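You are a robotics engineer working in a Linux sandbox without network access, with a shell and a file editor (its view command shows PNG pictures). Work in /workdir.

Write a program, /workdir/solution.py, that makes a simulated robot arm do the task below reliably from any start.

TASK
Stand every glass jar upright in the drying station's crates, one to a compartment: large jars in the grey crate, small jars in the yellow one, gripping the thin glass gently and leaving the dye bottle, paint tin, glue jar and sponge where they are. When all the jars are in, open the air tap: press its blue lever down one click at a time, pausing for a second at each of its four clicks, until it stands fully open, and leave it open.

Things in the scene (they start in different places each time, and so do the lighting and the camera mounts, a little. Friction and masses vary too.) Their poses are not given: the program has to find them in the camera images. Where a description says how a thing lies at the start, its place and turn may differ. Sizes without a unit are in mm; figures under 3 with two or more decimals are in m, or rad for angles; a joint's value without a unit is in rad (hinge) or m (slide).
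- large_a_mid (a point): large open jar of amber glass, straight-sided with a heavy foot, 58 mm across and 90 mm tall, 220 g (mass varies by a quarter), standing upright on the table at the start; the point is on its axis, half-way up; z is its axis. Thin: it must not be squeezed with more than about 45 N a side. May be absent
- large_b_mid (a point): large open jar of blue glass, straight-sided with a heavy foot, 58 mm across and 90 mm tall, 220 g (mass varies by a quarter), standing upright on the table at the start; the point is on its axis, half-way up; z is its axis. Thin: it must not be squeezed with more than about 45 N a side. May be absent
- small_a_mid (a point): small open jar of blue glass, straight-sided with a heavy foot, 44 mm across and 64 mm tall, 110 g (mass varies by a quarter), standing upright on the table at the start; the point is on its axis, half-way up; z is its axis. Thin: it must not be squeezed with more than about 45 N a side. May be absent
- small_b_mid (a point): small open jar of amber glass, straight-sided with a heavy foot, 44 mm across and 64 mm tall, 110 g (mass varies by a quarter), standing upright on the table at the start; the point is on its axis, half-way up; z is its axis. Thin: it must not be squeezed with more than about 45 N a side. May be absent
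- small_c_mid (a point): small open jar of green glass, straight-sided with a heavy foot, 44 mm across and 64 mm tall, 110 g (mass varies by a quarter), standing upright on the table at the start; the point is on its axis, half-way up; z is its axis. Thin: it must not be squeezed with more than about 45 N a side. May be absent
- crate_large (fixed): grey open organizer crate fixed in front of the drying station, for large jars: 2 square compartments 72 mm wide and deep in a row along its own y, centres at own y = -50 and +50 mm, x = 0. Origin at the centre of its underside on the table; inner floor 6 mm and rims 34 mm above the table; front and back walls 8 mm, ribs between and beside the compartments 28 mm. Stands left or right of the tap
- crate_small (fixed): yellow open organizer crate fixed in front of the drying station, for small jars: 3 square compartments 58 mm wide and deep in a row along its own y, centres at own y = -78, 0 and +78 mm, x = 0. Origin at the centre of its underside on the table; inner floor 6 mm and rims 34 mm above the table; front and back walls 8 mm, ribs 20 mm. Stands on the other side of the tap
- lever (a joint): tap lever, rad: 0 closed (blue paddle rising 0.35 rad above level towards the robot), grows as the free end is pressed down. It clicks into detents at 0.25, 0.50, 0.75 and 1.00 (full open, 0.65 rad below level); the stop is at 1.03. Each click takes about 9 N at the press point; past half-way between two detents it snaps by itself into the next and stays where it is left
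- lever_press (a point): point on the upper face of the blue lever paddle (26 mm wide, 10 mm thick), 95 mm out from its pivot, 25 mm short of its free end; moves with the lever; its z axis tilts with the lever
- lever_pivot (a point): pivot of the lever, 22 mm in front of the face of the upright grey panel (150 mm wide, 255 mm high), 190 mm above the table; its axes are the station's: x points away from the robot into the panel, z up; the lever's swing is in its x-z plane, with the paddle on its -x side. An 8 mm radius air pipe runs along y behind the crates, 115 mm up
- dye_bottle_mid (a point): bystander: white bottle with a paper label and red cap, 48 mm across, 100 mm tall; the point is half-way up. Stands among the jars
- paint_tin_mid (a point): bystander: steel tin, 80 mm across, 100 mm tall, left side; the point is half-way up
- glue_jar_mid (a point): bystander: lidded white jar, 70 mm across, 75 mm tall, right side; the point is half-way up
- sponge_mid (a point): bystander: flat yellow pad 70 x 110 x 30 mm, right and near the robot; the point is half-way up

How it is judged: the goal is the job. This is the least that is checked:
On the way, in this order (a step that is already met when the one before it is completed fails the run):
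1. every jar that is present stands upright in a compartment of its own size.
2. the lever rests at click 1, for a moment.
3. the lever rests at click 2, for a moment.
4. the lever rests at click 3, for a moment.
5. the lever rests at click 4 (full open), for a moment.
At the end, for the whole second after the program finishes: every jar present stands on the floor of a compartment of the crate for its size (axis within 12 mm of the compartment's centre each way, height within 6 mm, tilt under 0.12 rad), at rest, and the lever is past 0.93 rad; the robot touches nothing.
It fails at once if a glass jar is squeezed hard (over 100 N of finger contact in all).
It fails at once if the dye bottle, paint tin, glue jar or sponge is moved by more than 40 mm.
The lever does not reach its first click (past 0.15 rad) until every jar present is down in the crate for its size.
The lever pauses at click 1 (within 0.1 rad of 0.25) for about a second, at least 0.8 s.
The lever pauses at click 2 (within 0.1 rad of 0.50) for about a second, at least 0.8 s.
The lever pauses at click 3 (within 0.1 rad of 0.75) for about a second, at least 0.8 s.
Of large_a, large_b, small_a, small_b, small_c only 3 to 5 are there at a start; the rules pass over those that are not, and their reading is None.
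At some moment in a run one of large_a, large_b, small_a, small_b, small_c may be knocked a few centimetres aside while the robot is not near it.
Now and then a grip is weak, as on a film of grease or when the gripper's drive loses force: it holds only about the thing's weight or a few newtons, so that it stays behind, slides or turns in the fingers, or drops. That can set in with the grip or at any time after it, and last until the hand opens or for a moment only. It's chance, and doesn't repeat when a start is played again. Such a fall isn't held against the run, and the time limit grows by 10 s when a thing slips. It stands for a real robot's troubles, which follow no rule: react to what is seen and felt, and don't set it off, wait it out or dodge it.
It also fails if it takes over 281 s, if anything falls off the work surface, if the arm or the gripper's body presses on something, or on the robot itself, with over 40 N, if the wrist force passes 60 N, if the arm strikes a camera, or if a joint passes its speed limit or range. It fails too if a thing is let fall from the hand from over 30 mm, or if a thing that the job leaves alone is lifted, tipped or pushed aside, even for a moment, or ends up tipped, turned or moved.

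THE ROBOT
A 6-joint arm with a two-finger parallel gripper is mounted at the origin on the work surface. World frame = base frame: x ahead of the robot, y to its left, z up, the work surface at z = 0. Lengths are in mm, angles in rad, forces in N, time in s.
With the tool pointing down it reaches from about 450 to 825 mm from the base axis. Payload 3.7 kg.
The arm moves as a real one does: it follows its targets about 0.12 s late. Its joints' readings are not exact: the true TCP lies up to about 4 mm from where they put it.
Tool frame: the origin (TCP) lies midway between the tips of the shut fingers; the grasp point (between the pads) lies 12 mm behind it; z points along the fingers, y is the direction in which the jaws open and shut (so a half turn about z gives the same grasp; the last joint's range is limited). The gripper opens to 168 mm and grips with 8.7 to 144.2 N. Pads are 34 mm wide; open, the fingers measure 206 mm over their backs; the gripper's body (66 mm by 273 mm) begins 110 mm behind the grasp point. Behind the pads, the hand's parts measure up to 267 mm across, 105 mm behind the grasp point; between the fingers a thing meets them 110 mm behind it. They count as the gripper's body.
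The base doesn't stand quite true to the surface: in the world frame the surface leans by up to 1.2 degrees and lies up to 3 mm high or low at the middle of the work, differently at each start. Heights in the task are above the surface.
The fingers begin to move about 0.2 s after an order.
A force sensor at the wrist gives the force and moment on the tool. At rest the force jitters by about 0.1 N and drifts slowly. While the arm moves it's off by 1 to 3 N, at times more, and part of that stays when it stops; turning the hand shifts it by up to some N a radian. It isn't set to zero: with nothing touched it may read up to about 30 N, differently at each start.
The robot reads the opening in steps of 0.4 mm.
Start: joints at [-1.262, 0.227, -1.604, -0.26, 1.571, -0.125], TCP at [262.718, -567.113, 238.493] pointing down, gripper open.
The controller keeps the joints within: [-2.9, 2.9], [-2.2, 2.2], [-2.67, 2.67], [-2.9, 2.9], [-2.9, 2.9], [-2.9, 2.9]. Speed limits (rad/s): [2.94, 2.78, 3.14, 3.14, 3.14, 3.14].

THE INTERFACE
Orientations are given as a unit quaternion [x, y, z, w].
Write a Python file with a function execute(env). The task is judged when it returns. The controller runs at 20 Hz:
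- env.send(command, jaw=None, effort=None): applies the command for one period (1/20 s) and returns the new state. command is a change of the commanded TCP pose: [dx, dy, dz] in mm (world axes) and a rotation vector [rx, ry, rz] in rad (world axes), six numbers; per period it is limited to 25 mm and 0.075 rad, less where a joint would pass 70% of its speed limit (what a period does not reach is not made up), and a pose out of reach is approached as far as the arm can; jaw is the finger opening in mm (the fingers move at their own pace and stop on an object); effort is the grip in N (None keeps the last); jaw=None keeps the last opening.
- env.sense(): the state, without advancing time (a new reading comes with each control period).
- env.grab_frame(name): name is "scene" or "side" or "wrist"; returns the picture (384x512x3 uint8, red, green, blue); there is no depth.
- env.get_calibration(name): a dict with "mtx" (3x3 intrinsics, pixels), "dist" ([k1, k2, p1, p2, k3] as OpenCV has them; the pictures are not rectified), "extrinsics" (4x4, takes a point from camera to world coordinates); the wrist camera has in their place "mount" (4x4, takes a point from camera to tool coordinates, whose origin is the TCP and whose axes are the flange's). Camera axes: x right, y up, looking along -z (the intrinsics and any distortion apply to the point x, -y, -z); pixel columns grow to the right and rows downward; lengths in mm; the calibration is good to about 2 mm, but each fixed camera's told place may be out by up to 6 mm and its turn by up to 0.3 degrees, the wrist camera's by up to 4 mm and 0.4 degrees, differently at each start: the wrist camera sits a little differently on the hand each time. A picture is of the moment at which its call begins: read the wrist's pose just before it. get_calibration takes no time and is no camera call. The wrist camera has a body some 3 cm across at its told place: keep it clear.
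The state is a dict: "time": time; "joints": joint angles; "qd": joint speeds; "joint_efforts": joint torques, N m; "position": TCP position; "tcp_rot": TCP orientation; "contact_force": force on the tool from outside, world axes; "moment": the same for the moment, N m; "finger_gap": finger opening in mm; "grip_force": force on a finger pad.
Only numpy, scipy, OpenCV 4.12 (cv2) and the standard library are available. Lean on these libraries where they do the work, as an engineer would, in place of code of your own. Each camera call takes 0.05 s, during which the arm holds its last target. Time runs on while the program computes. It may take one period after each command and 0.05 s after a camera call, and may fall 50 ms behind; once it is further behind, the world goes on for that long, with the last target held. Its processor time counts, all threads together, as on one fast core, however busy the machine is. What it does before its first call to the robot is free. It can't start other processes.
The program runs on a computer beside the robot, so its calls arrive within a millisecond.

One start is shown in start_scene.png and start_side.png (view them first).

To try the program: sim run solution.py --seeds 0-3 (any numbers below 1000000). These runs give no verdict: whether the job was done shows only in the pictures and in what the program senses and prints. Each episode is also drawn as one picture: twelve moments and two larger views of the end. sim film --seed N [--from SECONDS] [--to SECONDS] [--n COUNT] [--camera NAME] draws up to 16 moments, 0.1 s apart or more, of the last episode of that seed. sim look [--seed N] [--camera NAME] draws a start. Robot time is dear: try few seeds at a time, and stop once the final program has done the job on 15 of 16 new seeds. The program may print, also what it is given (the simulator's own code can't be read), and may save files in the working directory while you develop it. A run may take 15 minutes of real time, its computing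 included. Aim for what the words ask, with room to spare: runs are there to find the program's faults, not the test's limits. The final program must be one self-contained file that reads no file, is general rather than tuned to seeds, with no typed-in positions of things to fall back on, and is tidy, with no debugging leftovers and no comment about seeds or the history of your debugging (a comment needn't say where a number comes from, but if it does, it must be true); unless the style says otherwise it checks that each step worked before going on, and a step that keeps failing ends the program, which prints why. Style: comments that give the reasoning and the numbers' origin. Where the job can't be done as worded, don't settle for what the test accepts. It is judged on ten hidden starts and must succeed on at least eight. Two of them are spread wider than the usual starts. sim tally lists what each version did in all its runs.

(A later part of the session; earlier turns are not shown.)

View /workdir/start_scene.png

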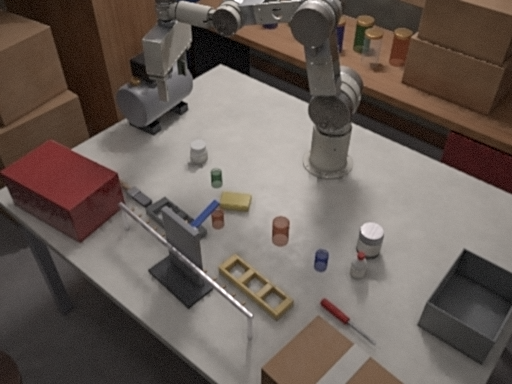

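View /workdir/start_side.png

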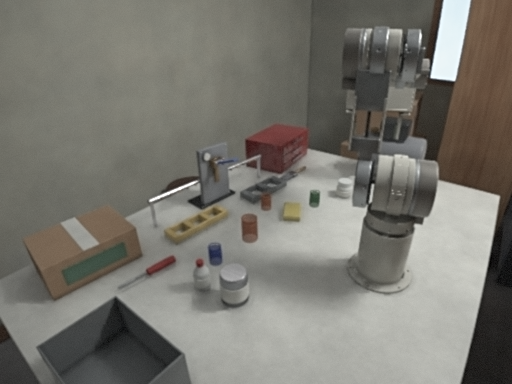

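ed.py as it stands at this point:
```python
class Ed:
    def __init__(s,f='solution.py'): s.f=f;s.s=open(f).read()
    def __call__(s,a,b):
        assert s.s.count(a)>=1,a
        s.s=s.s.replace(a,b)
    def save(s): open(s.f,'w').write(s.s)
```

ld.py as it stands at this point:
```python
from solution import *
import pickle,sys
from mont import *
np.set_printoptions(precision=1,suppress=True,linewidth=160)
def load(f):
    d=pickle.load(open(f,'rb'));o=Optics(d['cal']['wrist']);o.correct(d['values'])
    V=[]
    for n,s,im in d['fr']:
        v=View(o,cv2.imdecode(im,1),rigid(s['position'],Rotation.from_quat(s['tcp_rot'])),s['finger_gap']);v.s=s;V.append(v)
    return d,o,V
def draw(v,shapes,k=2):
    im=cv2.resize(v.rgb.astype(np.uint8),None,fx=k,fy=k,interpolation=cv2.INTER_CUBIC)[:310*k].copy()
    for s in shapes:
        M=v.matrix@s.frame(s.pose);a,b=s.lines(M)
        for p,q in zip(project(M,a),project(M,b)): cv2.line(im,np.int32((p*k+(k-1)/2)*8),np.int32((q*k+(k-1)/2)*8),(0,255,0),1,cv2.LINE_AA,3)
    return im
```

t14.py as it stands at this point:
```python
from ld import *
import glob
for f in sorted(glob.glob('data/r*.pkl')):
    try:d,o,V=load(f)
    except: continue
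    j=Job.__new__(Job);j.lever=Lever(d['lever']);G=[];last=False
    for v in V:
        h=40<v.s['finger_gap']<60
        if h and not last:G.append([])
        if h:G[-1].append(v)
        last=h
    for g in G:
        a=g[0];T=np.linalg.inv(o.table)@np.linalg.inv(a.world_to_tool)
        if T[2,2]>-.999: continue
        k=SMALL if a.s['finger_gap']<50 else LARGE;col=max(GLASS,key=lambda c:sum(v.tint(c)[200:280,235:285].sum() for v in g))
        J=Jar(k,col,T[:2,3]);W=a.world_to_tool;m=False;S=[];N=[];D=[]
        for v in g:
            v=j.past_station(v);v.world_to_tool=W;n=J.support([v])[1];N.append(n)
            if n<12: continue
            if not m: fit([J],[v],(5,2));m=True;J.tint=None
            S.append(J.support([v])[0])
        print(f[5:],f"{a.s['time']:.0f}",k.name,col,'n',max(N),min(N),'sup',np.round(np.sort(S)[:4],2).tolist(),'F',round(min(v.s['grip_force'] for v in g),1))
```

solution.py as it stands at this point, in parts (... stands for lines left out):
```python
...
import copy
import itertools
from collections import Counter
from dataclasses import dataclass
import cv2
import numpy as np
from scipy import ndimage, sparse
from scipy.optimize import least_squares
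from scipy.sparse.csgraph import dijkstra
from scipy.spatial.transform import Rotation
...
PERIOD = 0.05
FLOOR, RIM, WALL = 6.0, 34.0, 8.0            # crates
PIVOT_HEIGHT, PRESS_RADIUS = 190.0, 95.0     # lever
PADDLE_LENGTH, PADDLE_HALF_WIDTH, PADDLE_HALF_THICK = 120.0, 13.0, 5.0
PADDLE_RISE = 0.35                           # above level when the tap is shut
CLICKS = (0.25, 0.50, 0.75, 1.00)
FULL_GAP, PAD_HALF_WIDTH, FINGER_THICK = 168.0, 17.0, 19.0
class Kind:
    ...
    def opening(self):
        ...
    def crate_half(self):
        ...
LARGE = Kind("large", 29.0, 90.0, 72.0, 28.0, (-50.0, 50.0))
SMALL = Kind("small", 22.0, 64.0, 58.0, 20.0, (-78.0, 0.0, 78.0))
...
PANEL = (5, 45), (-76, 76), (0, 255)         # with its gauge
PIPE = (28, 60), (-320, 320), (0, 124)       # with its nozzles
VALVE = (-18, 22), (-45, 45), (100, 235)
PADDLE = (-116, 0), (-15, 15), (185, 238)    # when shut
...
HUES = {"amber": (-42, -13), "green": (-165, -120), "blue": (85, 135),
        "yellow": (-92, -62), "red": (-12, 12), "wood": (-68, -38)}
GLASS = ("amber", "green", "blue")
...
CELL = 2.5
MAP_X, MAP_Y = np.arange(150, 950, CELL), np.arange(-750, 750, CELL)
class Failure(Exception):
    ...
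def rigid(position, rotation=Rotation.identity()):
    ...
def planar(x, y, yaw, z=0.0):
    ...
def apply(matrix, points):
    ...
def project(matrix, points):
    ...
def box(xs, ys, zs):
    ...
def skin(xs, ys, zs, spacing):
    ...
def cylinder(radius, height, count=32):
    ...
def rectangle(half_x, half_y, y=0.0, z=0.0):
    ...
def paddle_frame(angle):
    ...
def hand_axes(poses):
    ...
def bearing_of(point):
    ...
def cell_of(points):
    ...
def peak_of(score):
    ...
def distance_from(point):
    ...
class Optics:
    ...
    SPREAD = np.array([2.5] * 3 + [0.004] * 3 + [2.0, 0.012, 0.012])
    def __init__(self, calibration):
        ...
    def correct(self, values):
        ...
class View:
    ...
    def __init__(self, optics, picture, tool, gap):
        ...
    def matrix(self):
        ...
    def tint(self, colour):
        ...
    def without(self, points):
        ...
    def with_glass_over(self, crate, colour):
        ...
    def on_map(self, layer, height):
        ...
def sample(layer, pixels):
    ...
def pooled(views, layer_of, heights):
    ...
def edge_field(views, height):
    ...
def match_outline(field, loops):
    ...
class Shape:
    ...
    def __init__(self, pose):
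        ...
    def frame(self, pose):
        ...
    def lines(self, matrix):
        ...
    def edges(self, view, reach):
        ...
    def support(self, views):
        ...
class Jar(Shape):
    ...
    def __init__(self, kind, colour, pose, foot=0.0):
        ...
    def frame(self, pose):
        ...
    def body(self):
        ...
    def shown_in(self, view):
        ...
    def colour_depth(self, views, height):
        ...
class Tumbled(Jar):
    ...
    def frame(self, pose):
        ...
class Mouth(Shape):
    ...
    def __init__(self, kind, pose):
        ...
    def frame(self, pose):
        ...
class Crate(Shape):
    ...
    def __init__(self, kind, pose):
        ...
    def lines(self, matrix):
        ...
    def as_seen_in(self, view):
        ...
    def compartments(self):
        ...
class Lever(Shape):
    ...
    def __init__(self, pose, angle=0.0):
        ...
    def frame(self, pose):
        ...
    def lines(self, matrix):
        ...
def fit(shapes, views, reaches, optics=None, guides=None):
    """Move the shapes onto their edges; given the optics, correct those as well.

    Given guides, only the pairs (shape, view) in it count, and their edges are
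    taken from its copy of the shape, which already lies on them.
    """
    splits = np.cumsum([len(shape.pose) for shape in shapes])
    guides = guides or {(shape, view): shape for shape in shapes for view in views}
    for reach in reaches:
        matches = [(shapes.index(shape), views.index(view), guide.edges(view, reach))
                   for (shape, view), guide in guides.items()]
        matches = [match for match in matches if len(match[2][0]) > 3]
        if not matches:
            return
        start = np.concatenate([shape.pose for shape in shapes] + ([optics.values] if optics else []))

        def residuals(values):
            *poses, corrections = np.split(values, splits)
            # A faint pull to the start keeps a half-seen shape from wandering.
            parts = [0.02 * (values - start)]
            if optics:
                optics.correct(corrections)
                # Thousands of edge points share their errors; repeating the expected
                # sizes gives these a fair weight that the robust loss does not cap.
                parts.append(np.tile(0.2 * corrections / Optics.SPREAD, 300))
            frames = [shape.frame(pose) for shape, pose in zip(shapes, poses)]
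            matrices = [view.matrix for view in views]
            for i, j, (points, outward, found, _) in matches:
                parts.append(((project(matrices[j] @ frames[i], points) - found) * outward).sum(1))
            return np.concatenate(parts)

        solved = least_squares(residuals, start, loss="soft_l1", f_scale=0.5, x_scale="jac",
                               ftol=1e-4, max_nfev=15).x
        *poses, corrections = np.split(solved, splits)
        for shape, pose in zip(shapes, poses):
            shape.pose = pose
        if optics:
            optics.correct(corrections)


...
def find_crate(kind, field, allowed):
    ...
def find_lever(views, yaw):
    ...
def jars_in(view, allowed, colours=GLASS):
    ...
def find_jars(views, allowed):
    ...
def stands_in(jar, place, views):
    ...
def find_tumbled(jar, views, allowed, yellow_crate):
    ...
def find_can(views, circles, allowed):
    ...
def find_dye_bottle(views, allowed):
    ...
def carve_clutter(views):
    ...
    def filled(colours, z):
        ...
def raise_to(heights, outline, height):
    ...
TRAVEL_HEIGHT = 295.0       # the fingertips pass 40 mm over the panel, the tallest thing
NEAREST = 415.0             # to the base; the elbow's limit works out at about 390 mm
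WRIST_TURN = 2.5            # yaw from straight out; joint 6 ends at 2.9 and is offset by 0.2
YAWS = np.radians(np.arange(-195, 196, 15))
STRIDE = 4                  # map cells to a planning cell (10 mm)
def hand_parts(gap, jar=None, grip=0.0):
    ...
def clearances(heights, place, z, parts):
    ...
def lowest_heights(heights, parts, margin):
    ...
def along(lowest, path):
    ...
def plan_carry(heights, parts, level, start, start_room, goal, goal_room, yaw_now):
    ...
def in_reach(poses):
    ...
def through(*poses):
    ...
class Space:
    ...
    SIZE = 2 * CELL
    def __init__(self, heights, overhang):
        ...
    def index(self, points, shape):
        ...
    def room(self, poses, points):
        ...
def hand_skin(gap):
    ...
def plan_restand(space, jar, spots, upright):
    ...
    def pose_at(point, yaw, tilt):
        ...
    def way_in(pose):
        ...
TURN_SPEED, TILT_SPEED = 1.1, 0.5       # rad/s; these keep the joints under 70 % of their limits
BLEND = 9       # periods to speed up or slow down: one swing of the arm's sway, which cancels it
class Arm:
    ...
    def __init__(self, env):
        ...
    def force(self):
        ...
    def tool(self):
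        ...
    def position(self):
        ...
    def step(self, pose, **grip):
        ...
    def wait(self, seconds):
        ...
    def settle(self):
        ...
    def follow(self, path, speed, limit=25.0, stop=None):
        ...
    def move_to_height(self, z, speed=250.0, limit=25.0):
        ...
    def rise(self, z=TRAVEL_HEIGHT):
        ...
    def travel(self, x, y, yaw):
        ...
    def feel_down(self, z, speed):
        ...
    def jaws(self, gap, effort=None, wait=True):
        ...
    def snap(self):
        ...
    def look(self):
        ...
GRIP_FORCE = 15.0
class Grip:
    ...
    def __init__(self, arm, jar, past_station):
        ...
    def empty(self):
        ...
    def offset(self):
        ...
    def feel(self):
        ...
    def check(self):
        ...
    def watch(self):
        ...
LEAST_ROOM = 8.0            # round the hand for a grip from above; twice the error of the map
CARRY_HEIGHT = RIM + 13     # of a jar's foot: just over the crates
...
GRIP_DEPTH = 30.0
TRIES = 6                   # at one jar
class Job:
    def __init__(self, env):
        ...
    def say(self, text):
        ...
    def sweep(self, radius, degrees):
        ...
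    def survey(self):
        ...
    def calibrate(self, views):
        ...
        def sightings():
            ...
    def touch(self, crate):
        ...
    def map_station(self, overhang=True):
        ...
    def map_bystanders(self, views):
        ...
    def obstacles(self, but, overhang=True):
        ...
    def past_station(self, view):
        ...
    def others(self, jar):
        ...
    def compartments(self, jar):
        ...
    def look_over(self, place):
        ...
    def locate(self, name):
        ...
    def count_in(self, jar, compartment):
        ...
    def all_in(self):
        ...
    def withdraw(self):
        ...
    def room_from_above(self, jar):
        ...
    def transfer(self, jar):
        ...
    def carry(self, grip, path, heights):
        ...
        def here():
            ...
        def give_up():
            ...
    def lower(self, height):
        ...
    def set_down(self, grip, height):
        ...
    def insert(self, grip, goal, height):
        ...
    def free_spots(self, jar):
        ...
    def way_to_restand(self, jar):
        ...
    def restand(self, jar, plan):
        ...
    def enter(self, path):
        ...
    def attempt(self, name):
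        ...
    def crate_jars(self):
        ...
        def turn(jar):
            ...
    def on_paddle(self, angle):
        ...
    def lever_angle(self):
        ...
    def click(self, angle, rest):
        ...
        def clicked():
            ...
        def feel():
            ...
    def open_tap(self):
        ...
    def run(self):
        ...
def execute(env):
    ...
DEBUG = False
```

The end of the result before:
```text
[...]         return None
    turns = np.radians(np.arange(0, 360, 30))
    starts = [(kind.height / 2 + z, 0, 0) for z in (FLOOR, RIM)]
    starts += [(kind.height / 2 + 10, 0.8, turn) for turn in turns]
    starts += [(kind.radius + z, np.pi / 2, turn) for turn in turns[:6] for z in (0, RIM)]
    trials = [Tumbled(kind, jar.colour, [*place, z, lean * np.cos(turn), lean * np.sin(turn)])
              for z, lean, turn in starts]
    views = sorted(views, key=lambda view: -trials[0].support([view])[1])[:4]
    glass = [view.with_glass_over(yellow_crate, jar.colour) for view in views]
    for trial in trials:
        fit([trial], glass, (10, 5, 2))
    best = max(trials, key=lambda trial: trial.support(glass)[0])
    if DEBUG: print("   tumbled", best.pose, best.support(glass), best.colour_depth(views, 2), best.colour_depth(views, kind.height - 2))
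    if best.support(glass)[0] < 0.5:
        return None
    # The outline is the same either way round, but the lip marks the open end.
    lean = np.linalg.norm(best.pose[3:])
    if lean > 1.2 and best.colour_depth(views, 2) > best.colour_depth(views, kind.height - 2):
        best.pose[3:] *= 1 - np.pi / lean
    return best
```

```bash
cd /workdir; python3 - <<'E'
from ed import *
r=Ed()
r("ftol=1e-4, max_nfev=15","ftol=1e-4, max_nfev=60 if optics else 15");r.save()
E
cat > t15.py <<'E'
from ld import *
import glob,time,solution
solution.DEBUG=True
O=[]
for f in sorted(glob.glob('data/r*.pkl')):
  try: d,o,V=load(f)
  except Exception as e: continue
  o.correct(np.zeros(9));t=time.time()
  class A:
    optics=o;it=iter(V)
    def travel(s,*a):pass
    move_to_height=travel
    def look(s): return next(s.it)
    state={'time':0}
  j=Job.__new__(Job);j.arm=A();j.placed={};j.loose={};j.touch=lambda c:0;j.say=lambda s:0
  j.survey();W=[v for v in V[-13:] if v.s['finger_gap']>160]
  res=[]
  try:
   for z,rad,sg in((100,35,1),(75,29,-1)):
    al=(j.bystanders==z+3)&(MAP_Y*sg>250)
    if z==100: al=ndimage.binary_opening(al,np.ones((22,22)))
    p=[find_can(X,((z,rad),),al) for X in (V[:13],W)];res.append(np.linalg.norm(p[0]-p[1]))
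   p=[find_dye_bottle([j.past_station(v) for v in X],j.open_table) for X in (V[:13],W)];res.append(np.linalg.norm(p[0]-p[1]))
  except Exception as e: print(e)
  print(f,round(time.time()-t,1),'moved',np.array(res),round(V[-1].s['time']))
  im=np.dstack([pooled(V[6:13],lambda v:v.rgb[...,c].copy(),[70])[0] for c in range(3)]).astype(np.uint8)
  for th,col in((1,(0,255,255)),(70,(255,0,0))):
    cv2.drawContours(im,cv2.findContours(np.uint8(j.bystanders>=th),cv2.RETR_LIST,1)[0],-1,col,1)
  O.append(cv2.putText(im[::-1,::-1][70:310,50:550].copy(),f[5:],(5,15),0,.5,(255,255,0)))
mont(O,4)
E
OMP_NUM_THREADS=1 python3 t15.py
```

View /workdir/m.png

```text
bash: 11721 Killed                     OMP_NUM_THREADS=1 python3 t15.py
```

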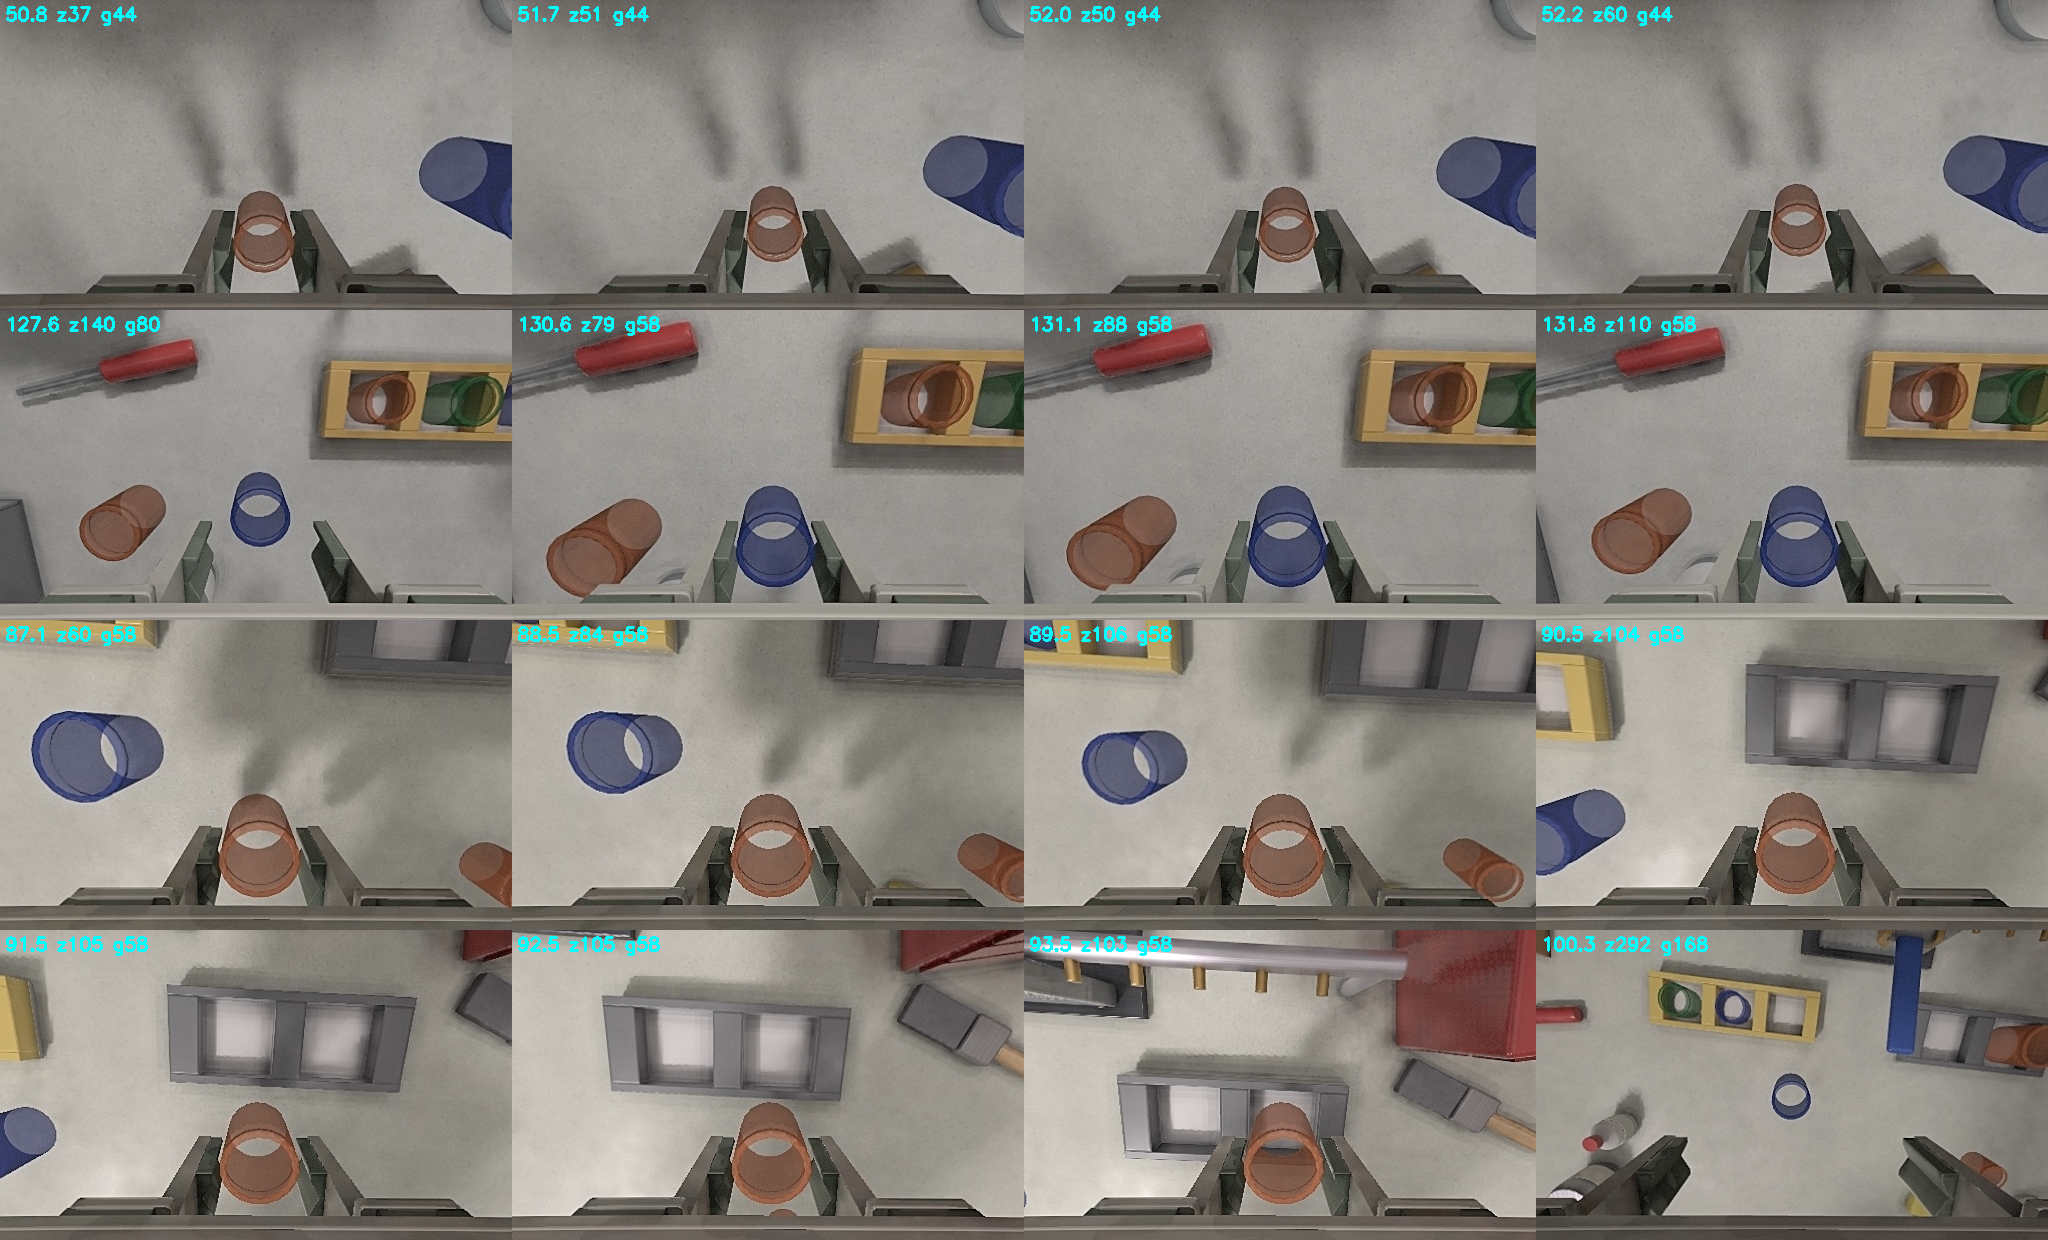

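```bash
cd /workdir && wc -l solution.py && grep -n "DEBUG" solution.py; cat t15.py ld.py dev.py; ls data | wc -l; free -g
```

```bash
cd /workdir && sed -n 1,420p solution.py
```

```bash
cd /workdir && sed -n 420,800p solution.py
```

```bash
cd /workdir && sed -n 800,1160p solution.py
```

```bash
cd /workdir && sed -n '1160,$p' solution.py
```

```text
1560 solution.py
587:    if DEBUG: print("   mouth", mouth.pose - expected, np.round([mouth.support(views)[0], standing.colour_depth(views, kind.height), len(window), np.mean(window or [9])], 2))
611:    if DEBUG: print("   tumbled", best.pose, best.support(glass), best.colour_depth(views, 2), best.colour_depth(views, kind.height - 2))
936:            if DEBUG: print("   resync", error[:3, 3])
1043:        if DEBUG and support < 0.85: print("   held", self.arm.state["time"], self.jar.support([view]), self.arm.state["finger_gap"], self.arm.state["grip_force"])
1127:            if DEBUG: print("   calibration", len(errors), np.sort(errors)[-4:])
1283:        if DEBUG: print("   plan", jar.name, jar.pose, path[[0, -1], 3], np.interp(path[0, 3], YAWS, self.room_from_above(jar)), path[:, 2].max() - height)
1356:        if DEBUG: print("   lowered", arm.pose[2] - height)
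1367:        if DEBUG: print("   offset", grip.offset)
1406:        if DEBUG: print("   restand", jar.pose, approach[-1], across[0], retreat[0])
1500:        if DEBUG: print("   lever", angles[scores > scores.max() - 0.02], scores.max())
1521:        if DEBUG: print("   click", round(max(felt)), round(felt[-1]))
1560:DEBUG = False
from ld import *
import glob,time,solution
solution.DEBUG=True
O=[]
for f in sorted(glob.glob('data/r*.pkl')):
  try: d,o,V=load(f)
  except Exception as e: continue
  o.correct(np.zeros(9));t=time.time()
  class A:
    optics=o;it=iter(V)
    def travel(s,*a):pass
    move_to_height=travel
    def look(s): return next(s.it)
    state={'time':0}
  j=Job.__new__(Job);j.arm=A();j.placed={};j.loose={};j.touch=lambda c:0;j.say=lambda s:0
  j.survey();W=[v for v in V[-13:] if v.s['finger_gap']>160]
  res=[]
  try:
   for z,rad,sg in((100,35,1),(75,29,-1)):
    al=(j.bystanders==z+3)&(MAP_Y*sg>250)
    if z==100: al=ndimage.binary_opening(al,np.ones((22,22)))
    p=[find_can(X,((z,rad),),al) for X in (V[:13],W)];res.append(np.linalg.norm(p[0]-p[1]))
   p=[find_dye_bottle([j.past_station(v) for v in X],j.open_table) for X in (V[:13],W)];res.append(np.linalg.norm(p[0]-p[1]))
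  except Exception as e: print(e)
  print(f,round(time.time()-t,1),'moved',np.array(res),round(V[-1].s['time']))
  im=np.dstack([pooled(V[6:13],lambda v:v.rgb[...,c].copy(),[70])[0] for c in range(3)]).astype(np.uint8)
  for th,col in((1,(0,255,255)),(70,(255,0,0))):
    cv2.drawContours(im,cv2.findContours(np.uint8(j.bystanders>=th),cv2.RETR_LIST,1)[0],-1,col,1)
  O.append(cv2.putText(im[::-1,::-1][70:310,50:550].copy(),f[5:],(5,15),0,.5,(255,255,0)))
mont(O,4)
from solution import *
import pickle,sys
from mont import *
np.set_printoptions(precision=1,suppress=True,linewidth=160)
def load(f):
    d=pickle.load(open(f,'rb'));o=Optics(d['cal']['wrist']);o.correct(d['values'])
    V=[]
    for n,s,im in d['fr']:
        v=View(o,cv2.imdecode(im,1),rigid(s['position'],Rotation.from_quat(s['tcp_rot'])),s['finger_gap']);v.s=s;V.append(v)
    return d,o,V
def draw(v,shapes,k=2):
    im=cv2.resize(v.rgb.astype(np.uint8),None,fx=k,fy=k,interpolation=cv2.INTER_CUBIC)[:310*k].copy()
    for s in shapes:
        M=v.matrix@s.frame(s.pose);a,b=s.lines(M)
        for p,q in zip(project(M,a),project(M,b)): cv2.line(im,np.int32((p*k+(k-1)/2)*8),np.int32((q*k+(k-1)/2)*8),(0,255,0),1,cv2.LINE_AA,3)
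    return im
import sys,pickle,traceback,time
sys.path.insert(0,'/workdir')
import numpy as np,cv2
import solution as S
S.DEBUG=True
np.set_printoptions(precision=2,suppress=True,linewidth=160)
class Rec:
    def __init__(s,e): s.e=e;s.fr=[];s.log=[]
    def send(s,*a,**k):
        r=s.e.send(*a,**k);s.log.append(r);return r
    def sense(s): return s.e.sense()
    def get_calibration(s,n): return s.e.get_calibration(n)
    def grab_frame(s,n):
        st=s.e.sense();im=s.e.grab_frame(n);s.fr.append((n,st,im));return im
def execute(env):
    r=Rec(env);job=S.Job(r)
    try: job.run()
    except S.Failure as f: job.say(f'stopped: {f}')
    except Exception: print(traceback.format_exc())
    name=f"/workdir/data/r{int(abs(env.get_calibration('scene')['extrinsics'][0,3])*100)%10000}.pkl"
    print(name,(job.arm.optics.values*[1,1,1,1e3,1e3,1e3,1,1e3,1e3]),job.arm.height_error)
    pickle.dump(dict(cal={n:env.get_calibration(n) for n in('wrist','scene','side')},fr=[(n,s,cv2.imencode('.png',im) [1] if s['finger_gap']>62 else cv2.imencode('.jpg',im,[1,95])[1]) for n,s,im in r.fr],log=r.log,values=job.arm.optics.values,he=job.arm.height_error,fixed=getattr(job,'bystanders',None),lever=job.lever.pose,crates={k.name:c.pose for k,c in job.crates.items()}),open(name,'wb'))
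26
               total        used        free      shared  buff/cache   available
Mem:               7           0           7           0           0           7
Swap:              0           0           0
```

```text
"""Stand the glass jars in the drying station's crates, then open the air tap.

All measuring is done with the wrist camera.  A survey fits the known shapes of
the crates, lever and jars to their edges, and in the same fit corrects the
camera's mount and finds the lean of the table.  From then on everything is in
the table's frame (z = 0 on the surface), in mm and rad.  A hand pose is
(x, y, z, yaw, tilt) of the TCP.  Yaw is the heading of the tool's x axis, the
side the camera is on; tilt swings the fingers from straight down towards that
heading, so the jaws always stay level.

Each jar is looked at afresh, gripped from above and carried low, round the
other things, while the camera watches it in the fingers.  A jar that cannot be
gripped from above (under the lever, or fallen over) is first stood on free
table with a tilted hand.  The tap is opened only once every jar has been seen
in its compartment.
"""
import copy
import itertools
from collections import Counter
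from dataclasses import dataclass

import cv2
import numpy as np
from scipy import ndimage, sparse
from scipy.optimize import least_squares
from scipy.sparse.csgraph import dijkstra
from scipy.spatial.transform import Rotation

# ---- Sizes from the task's description ---------------------------------------
PERIOD = 0.05
FLOOR, RIM, WALL = 6.0, 34.0, 8.0            # crates
PIVOT_HEIGHT, PRESS_RADIUS = 190.0, 95.0     # lever
PADDLE_LENGTH, PADDLE_HALF_WIDTH, PADDLE_HALF_THICK = 120.0, 13.0, 5.0
PADDLE_RISE = 0.35                           # above level when the tap is shut
CLICKS = (0.25, 0.50, 0.75, 1.00)
FULL_GAP, PAD_HALF_WIDTH, FINGER_THICK = 168.0, 17.0, 19.0


@dataclass(frozen=True)
class Kind:
    """A size of jar and the crate that takes it."""
    name: str
    radius: float
    height: float
    cell: float       # width of a compartment
    rib: float
    centres: tuple    # of the compartments along the crate's y

    @property
    def opening(self):
        """Of the jaws round the jar: 11 mm a side covers the errors, and spares the neighbours."""
        return 2 * (self.radius + 11)

    @property
    def crate_half(self):
        return self.cell / 2 + WALL, self.centres[-1] + self.cell / 2 + self.rib


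LARGE = Kind("large", 29.0, 90.0, 72.0, 28.0, (-50.0, 50.0))
SMALL = Kind("small", 22.0, 64.0, 58.0, 20.0, (-78.0, 0.0, 78.0))

# Boxes round the station's parts as x, y and z spans from the table under the
# pivot.  What the task does not give was measured in pictures.
PANEL = (5, 45), (-76, 76), (0, 255)         # with its gauge
PIPE = (28, 60), (-320, 320), (0, 124)       # with its nozzles
VALVE = (-18, 22), (-45, 45), (100, 235)
PADDLE = (-116, 0), (-15, 15), (185, 238)    # when shut

# Hue bands in degrees of atan2(log(B/G), log(R/G)), the table taken as neutral.
# Read off wrist pictures: red things lie at 0, amber glass at -30, wood and
# cardboard at -45 to -60, the yellow crate at -72, green glass at -140, blue
# glass at 105 and the lever at 117.
HUES = {"amber": (-42, -13), "green": (-165, -120), "blue": (85, 135),
        "yellow": (-92, -62), "red": (-12, 12), "wood": (-68, -38)}
GLASS = ("amber", "green", "blue")

# The maps cover what the arm can reach in front of it, plus the hand's overhang.
CELL = 2.5
MAP_X, MAP_Y = np.arange(150, 950, CELL), np.arange(-750, 750, CELL)


class Failure(Exception):
    """A step keeps failing, so the job cannot be finished."""


# ---- Geometry ----------------------------------------------------------------
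def rigid(position, rotation=Rotation.identity()):
    matrix = np.eye(4)
    matrix[:3, :3], matrix[:3, 3] = rotation.as_matrix(), position
    return matrix


def planar(x, y, yaw, z=0.0):
    c, s = np.cos(yaw), np.sin(yaw)
    return np.array([[c, -s, 0, x], [s, c, 0, y], [0, 0, 1, z], [0, 0, 0, 1]])


def apply(matrix, points):
    return np.asarray(points, float) @ matrix[:3, :3].T + matrix[:3, 3]


def project(matrix, points):
    image = np.asarray(points, float) @ matrix[:, :3].T + matrix[:, 3]
    return image[..., :2] / image[..., 2:]


def box(xs, ys, zs):
    return np.array(list(itertools.product(xs, ys, zs)), float)


def skin(xs, ys, zs, spacing):
    """Points all over the faces of a box."""
    points = box(*(np.linspace(*span, 2 + int(abs(span[1] - span[0]) / spacing)) for span in (xs, ys, zs)))
    return points[((points == points.min(0)) | (points == points.max(0))).any(1)]


def cylinder(radius, height, count=32):
    turn = np.linspace(0, 2 * np.pi, count, endpoint=False)
    ring = radius * np.c_[np.cos(turn), np.sin(turn)]
    return np.vstack([np.c_[ring, np.full(count, z)] for z in (0.0, height)])


def rectangle(half_x, half_y, y=0.0, z=0.0):
    return np.array([[-half_x, y - half_y, z], [half_x, y - half_y, z],
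                     [half_x, y + half_y, z], [-half_x, y + half_y, z]])


def paddle_frame(angle):
    """Station frame <- paddle frame; the paddle lies along its own -x."""
    return rigid([0, 0, PIVOT_HEIGHT], Rotation.from_euler("y", PADDLE_RISE - angle))


def hand_axes(poses):
    """Tool -> table rotations of hand poses."""
    poses = np.asarray(poses, float)
    angles = np.stack([poses[..., 3], -poses[..., 4], np.full(poses.shape[:-1], np.pi)], -1)
    return Rotation.from_euler("ZYX", angles)


def bearing_of(point):
    return np.arctan2(point[1], point[0])


def cell_of(points):
    """Map (column, row) of table points, as OpenCV's drawing calls want them."""
    points = np.asarray(points, float)
    return np.rint(np.stack([points[..., 1] - MAP_Y[0], points[..., 0] - MAP_X[0]], -1) / CELL).astype(np.int32)


def peak_of(score):
    row, column = np.unravel_index(np.argmax(score), score.shape)
    return np.array([MAP_X[row], MAP_Y[column]]), float(score[row, column])


def distance_from(point):
    return np.hypot(MAP_X[:, None] - point[0], MAP_Y - point[1])


# ---- Pictures ----------------------------------------------------------------
class Optics:
    """The wrist camera's model, and where the table lies in the world."""

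    # Expected size of each correction: mount shift and turn, table height and
    # lean, all about half the task's bounds.
    SPREAD = np.array([2.5] * 3 + [0.004] * 3 + [2.0, 0.012, 0.012])

    def __init__(self, calibration):
        self.mtx = np.array(calibration["mtx"], float)
        # The told axes have y up and look along -z; OpenCV's are turned over.
        self.told_mount = np.array(calibration["mount"], float) @ np.diag([1, -1, -1, 1])
        self.rectify = cv2.initUndistortRectifyMap(
            self.mtx, np.array(calibration["dist"], float), None, self.mtx, (512, 384), cv2.CV_32FC1)
        self.correct(np.zeros(len(self.SPREAD)))

    def correct(self, values):
        self.values = np.array(values)
        mount = self.told_mount @ rigid(values[:3], Rotation.from_rotvec(values[3:6]))
        self.from_tool = self.mtx @ np.linalg.inv(mount)[:3]
        # The table leans about the middle of the work, some 600 mm out.
        self.table = (rigid([600, 0, values[6]], Rotation.from_rotvec([values[7], values[8], 0]))
                      @ rigid([-600, 0, 0]))


class View:
    """One rectified wrist picture, with the hand's pose at the time."""

    def __init__(self, optics, picture, tool, gap):
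        self.optics, self.world_to_tool = optics, np.linalg.inv(tool)
        self.rgb = cv2.remap(picture, *optics.rectify, cv2.INTER_LINEAR).astype(np.float32)
        # The hand hides everything below row 300 (seen in the pictures), and the
        # fingers and their slides hide a little more.
        clear = np.zeros((384, 512), np.uint8)
        clear[4:294, 5:-5] = 1
        for side in (-1, 1):
            finger = box((-20, 20), side * (gap / 2 + np.array([-3, FINGER_THICK + 4])), (3, -110))
            cv2.fillConvexPoly(clear, cv2.convexHull(project(optics.from_tool, finger).astype(np.int32)), 0)
        clear[274:, :50] = clear[274:, -36:] = 0
        self.clear = clear.astype(np.float32)
        # Ratios of the channels do not change in shadow.  Most near-neutral
        # pixels are table, so their median is the colour of the light.
        level = np.log(cv2.GaussianBlur(self.rgb, (0, 0), 0.6) + 6)
        chroma = level[..., ::2] - level[..., 1:2]
        some = chroma[::4, ::4][clear[::4, ::4] > 0]
        chroma -= np.median(some[np.abs(some).max(1) < 0.2], 0)
        self.saturation = np.hypot(chroma[..., 0], chroma[..., 1])
        self.hue = np.degrees(np.arctan2(chroma[..., 1], chroma[..., 0]))
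        self.tints = {}

    @property
    def matrix(self):
        """Table -> pixels, with the latest corrections."""
        return self.optics.from_tool @ self.world_to_tool @ self.optics.table

    def tint(self, colour):
        """0..1 for each pixel: how surely it has this colour."""
        if colour not in self.tints:
            low, high = HUES[colour]
            strength = np.clip((self.saturation - 0.06) / 0.12, 0, 1)
            self.tints[colour] = strength * ((self.hue > low) & (self.hue < high))
        return self.tints[colour]

    def without(self, points):
        """This view, less what is hidden by a convex body with these points on it."""
        view = copy.copy(self)
        view.clear = self.clear.copy()
        points = points[apply(self.matrix, points)[:, 2] > 5]      # those in front of the camera
        if len(points):
            cv2.fillConvexPoly(view.clear, cv2.convexHull(np.int32(project(self.matrix, points))), 0)
        return view

    def with_glass_over(self, crate, colour):
        """This view, counting as glass of a colour whatever discolours the yellow crate's top."""
        face = np.zeros((384, 512), np.uint8)
        cv2.fillPoly(face, [np.int32(np.rint(project(self.matrix @ crate.frame(crate.pose), loop)))
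                            for loop in crate.loops], 1)
        covered = np.uint8(cv2.erode(face, np.ones((3, 3))) & ((self.tint("yellow") < 0.5) | (self.saturation < 0.25)))
        glass = cv2.morphologyEx(np.maximum(self.tint(colour), covered), cv2.MORPH_CLOSE, np.ones((5, 5)))
        view = copy.copy(self)
        view.tints = {colour: cv2.GaussianBlur(glass, (0, 0), 0.6)}
        return view

    def on_map(self, layer, height):
        """A per-pixel layer laid on the map, as if all it shows were at this height."""
        cells = np.array([[0, CELL, MAP_X[0]], [CELL, 0, MAP_Y[0]], [0, 0, height], [0, 0, 1]])
        return cv2.warpPerspective(layer, self.matrix @ cells, (len(MAP_Y), len(MAP_X)),
                                   flags=cv2.INTER_LINEAR | cv2.WARP_INVERSE_MAP)


def sample(layer, pixels):
    pixels = pixels.astype(np.float32)
    return cv2.remap(layer, pixels[..., 0], pixels[..., 1], cv2.INTER_LINEAR)


def pooled(views, layer_of, heights):
    """Mean of a layer over the views that see each map cell, and how many do."""
    total = sum(view.on_map(layer_of(view) * view.clear, z) for view in views for z in heights)
    count = sum(view.on_map(view.clear, z) for view in views for z in heights)
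    return total / np.maximum(count, 0.5), count / len(heights)


def edge_field(views, height):
    """Edge directions on the map at one height, averaged over the views.

    Edges that really lie at this height add up, and all others smear out.  The
    angle is doubled, so it does not matter which side of an edge is brighter.
    """
    total, count = 0, 0
    for view in views:
        level = view.on_map(np.log(view.rgb.mean(2) + 10), height)
        seen = cv2.erode(view.on_map(view.clear, height), np.ones((3, 3)))
        slope = cv2.Sobel(level, cv2.CV_32F, 0, 1) + 1j * cv2.Sobel(level, cv2.CV_32F, 1, 0)
        # Steps of over about 4 % in brightness all count alike.
        total = total + seen * slope ** 2 / (np.abs(slope) ** 2 + 0.15 ** 2)
        count = count + seen
    return total / np.maximum(count, 2)


def match_outline(field, loops):
    """For each map cell, 0..1: how well closed outlines centred there lie on edges."""
    reach = int(max(np.abs(loop[:, :2]).max() for loop in loops) / CELL) + 2
    kernel = np.zeros((2 * reach + 1,) * 2, complex)
    for loop in loops:
        for start, end in zip(loop[:, :2], np.roll(loop[:, :2], -1, 0)):
            steps = max(2, int(np.linalg.norm(end - start)))
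            cells = np.rint(np.linspace(start, end, steps, endpoint=False) / CELL).astype(int) + reach
            np.add.at(kernel, tuple(cells.T), -np.exp(2j * np.arctan2(*(end - start)[::-1])))
    kernel /= np.abs(kernel).sum()
    return sum(cv2.filter2D(np.float32(part(field)), -1, np.float32(part(kernel)))
               for part in (np.real, np.imag))


# ---- Fitting known shapes to edges -------------------------------------------
class Shape:
    """Something of known size whose pose, a short vector, is fitted to edges."""

    tint = None     # if set, its outline is where this colour ends; otherwise any edge will do

    def __init__(self, pose):
        self.pose = np.array(pose, float)

    def frame(self, pose):
        return planar(*pose)

    def lines(self, matrix):
        """Starts and ends of the edges on show, in its own frame: by default the silhouette."""
        hull = cv2.convexHull(np.float32(project(matrix, self.corners)), returnPoints=False).ravel()
        return self.corners[hull], self.corners[np.roll(hull, -1)]

    def edges(self, view, reach):
        """Look across each expected edge, up to `reach` pixels, for the real one.

        Returns points on the shape, the edge's normal in the picture at each,
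        where the edge was found, and how many points were looked at.
        """
        matrix = view.matrix @ self.frame(self.pose)
        start, end = self.lines(matrix)
        counts = np.ceil(np.linalg.norm(end - start, axis=1) / 6).astype(int)
        line = np.repeat(np.arange(len(start)), counts)
        share = (np.arange(len(line)) - (np.cumsum(counts) - counts)[line] + 0.5) / counts[line]
        points = start[line] + share[:, None] * (end - start)[line]
        along = (project(matrix, end) - project(matrix, start))[line]
        outward = along[:, ::-1] * [1, -1] / (np.linalg.norm(along, axis=1, keepdims=True) + 1e-9)
        pixels = project(matrix, points)
        offsets = np.arange(-reach - 1, reach + 1.1, 0.5)
        probes = pixels[:, None] + offsets[:, None] * outward[:, None]
        seen = (sample(view.clear, probes).min(1) > 0.99) & (apply(matrix, points)[:, 2] > 0)
        if self.tint:
            profile = sample(view.tint(self.tint), probes)
            step, least = profile[:, :-2] - profile[:, 2:], 0.25
        else:
            profile = sample(view.rgb, probes)
            step, least = np.linalg.norm(profile[:, :-2] - profile[:, 2:], axis=2), 8.0
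        # Take the clear step that is strongest, favouring those near the model.
        centre, offsets = step[:, 1:-1], offsets[2:-2]
        peaks = (centre >= step[:, :-2]) & (centre > step[:, 2:]) & (centre > least)
        best = np.argmax(peaks * np.sqrt(np.abs(centre)) * np.exp(-(offsets / reach) ** 2), 1)
        rows = np.flatnonzero(seen & peaks.any(1))
        before, top, after = (step[rows, best[rows] + k] for k in range(3))
        shift = offsets[best[rows]] + 0.25 * (before - after) / (before - 2 * top + after)
        if self.tint:
            shift += 0.35     # a tint was measured to end this far inside the true outline
        return points[rows], outward[rows], pixels[rows] + shift[:, None] * outward[rows], seen.sum()

    def support(self, views):
        """The share of the visible outline that lies on an edge, and the number of points seen."""
        found = [self.edges(view, 1.5) for view in views]
        seen = sum(item[3] for item in found)
        return sum(len(item[0]) for item in found) / max(seen, 1), seen


class Jar(Shape):
    """An upright jar: pose (x, y).  Its own frame is on the axis, at the foot."""

    def __init__(self, kind, colour, pose, foot=0.0):
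        super().__init__(pose)
        self.kind, self.colour, self.tint, self.foot = kind, colour, colour, foot
        self.name = f"{kind.name} {colour} jar"
        # The lowest 2.5 mm show no tint in the pictures.
        self.corners = cylinder(kind.radius, kind.height - 2.5) + [0, 0, 2.5]

    def frame(self, pose):
        return planar(pose[0], pose[1], 0.0, self.foot)

    def body(self):
        return apply(self.frame(self.pose), self.corners)

    def shown_in(self, view):
        """Is much of its outline in this view, and nearly all of that on an edge?"""
        support, seen = self.support([view])
        return support > 0.8 and seen > 22

    def colour_depth(self, views, height):
        """The depth of colour round the wall at a height; it is greatest at the thick lip."""
        ring = apply(self.frame(self.pose), cylinder(self.kind.radius - 2, 0)[:32] + [0, 0, height])
        return np.mean([sample(view.saturation * view.tint(self.colour) * view.clear,
                               project(view.matrix, ring)[None]) for view in views])


class Tumbled(Jar):
    """A jar lying or leaning anyhow: pose (x, y, z) of its middle and a level rotation vector."""

    def frame(self, pose):
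        return rigid(pose[:3], Rotation.from_rotvec([*pose[3:], 0])) @ planar(0, 0, 0, -self.kind.height / 2)


class Mouth(Shape):
    """The level rim of a jar, which is all of it that shows in a crate: pose (x, y, z)."""

    def __init__(self, kind, pose):
        super().__init__(pose)
        self.corners = cylinder(kind.radius, 0)[:32]

    def frame(self, pose):
        return planar(pose[0], pose[1], 0.0, pose[2])


class Crate(Shape):
    """The top face of a crate: pose (x, y, yaw)."""

    def __init__(self, kind, pose):
        super().__init__(pose)
        self.kind = kind
        self.loops = [rectangle(*kind.crate_half, z=RIM)]
        self.loops += [rectangle(kind.cell / 2, kind.cell / 2, y, RIM) for y in kind.centres]

    def lines(self, matrix):
        return np.vstack(self.loops), np.vstack([np.roll(loop, -1, 0) for loop in self.loops])

    def as_seen_in(self, view):
        """This crate, shifted to where a single view shows it.

        Edges alone can be matched one wall's width out, so the shift taken is
        the one at which the top face is most nearly all of one colour.
        """
        half_x, half_y = self.kind.crate_half
        walls = box(np.outer([-1, 1], [half_x - 1.5, half_x - WALL + 1.5]).ravel(),
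                    np.linspace(2 - half_y, half_y - 2, 30), [RIM])
        sides = np.add.outer(self.kind.centres, np.array([-1, 1]) * (self.kind.cell / 2 + 1.5))
        ribs = box(np.linspace(-25, 25, 8), [*sides.ravel(), 1.5 - half_y, half_y - 1.5], [RIM])
        face = apply(self.frame(self.pose), np.vstack([walls, ribs]))
```

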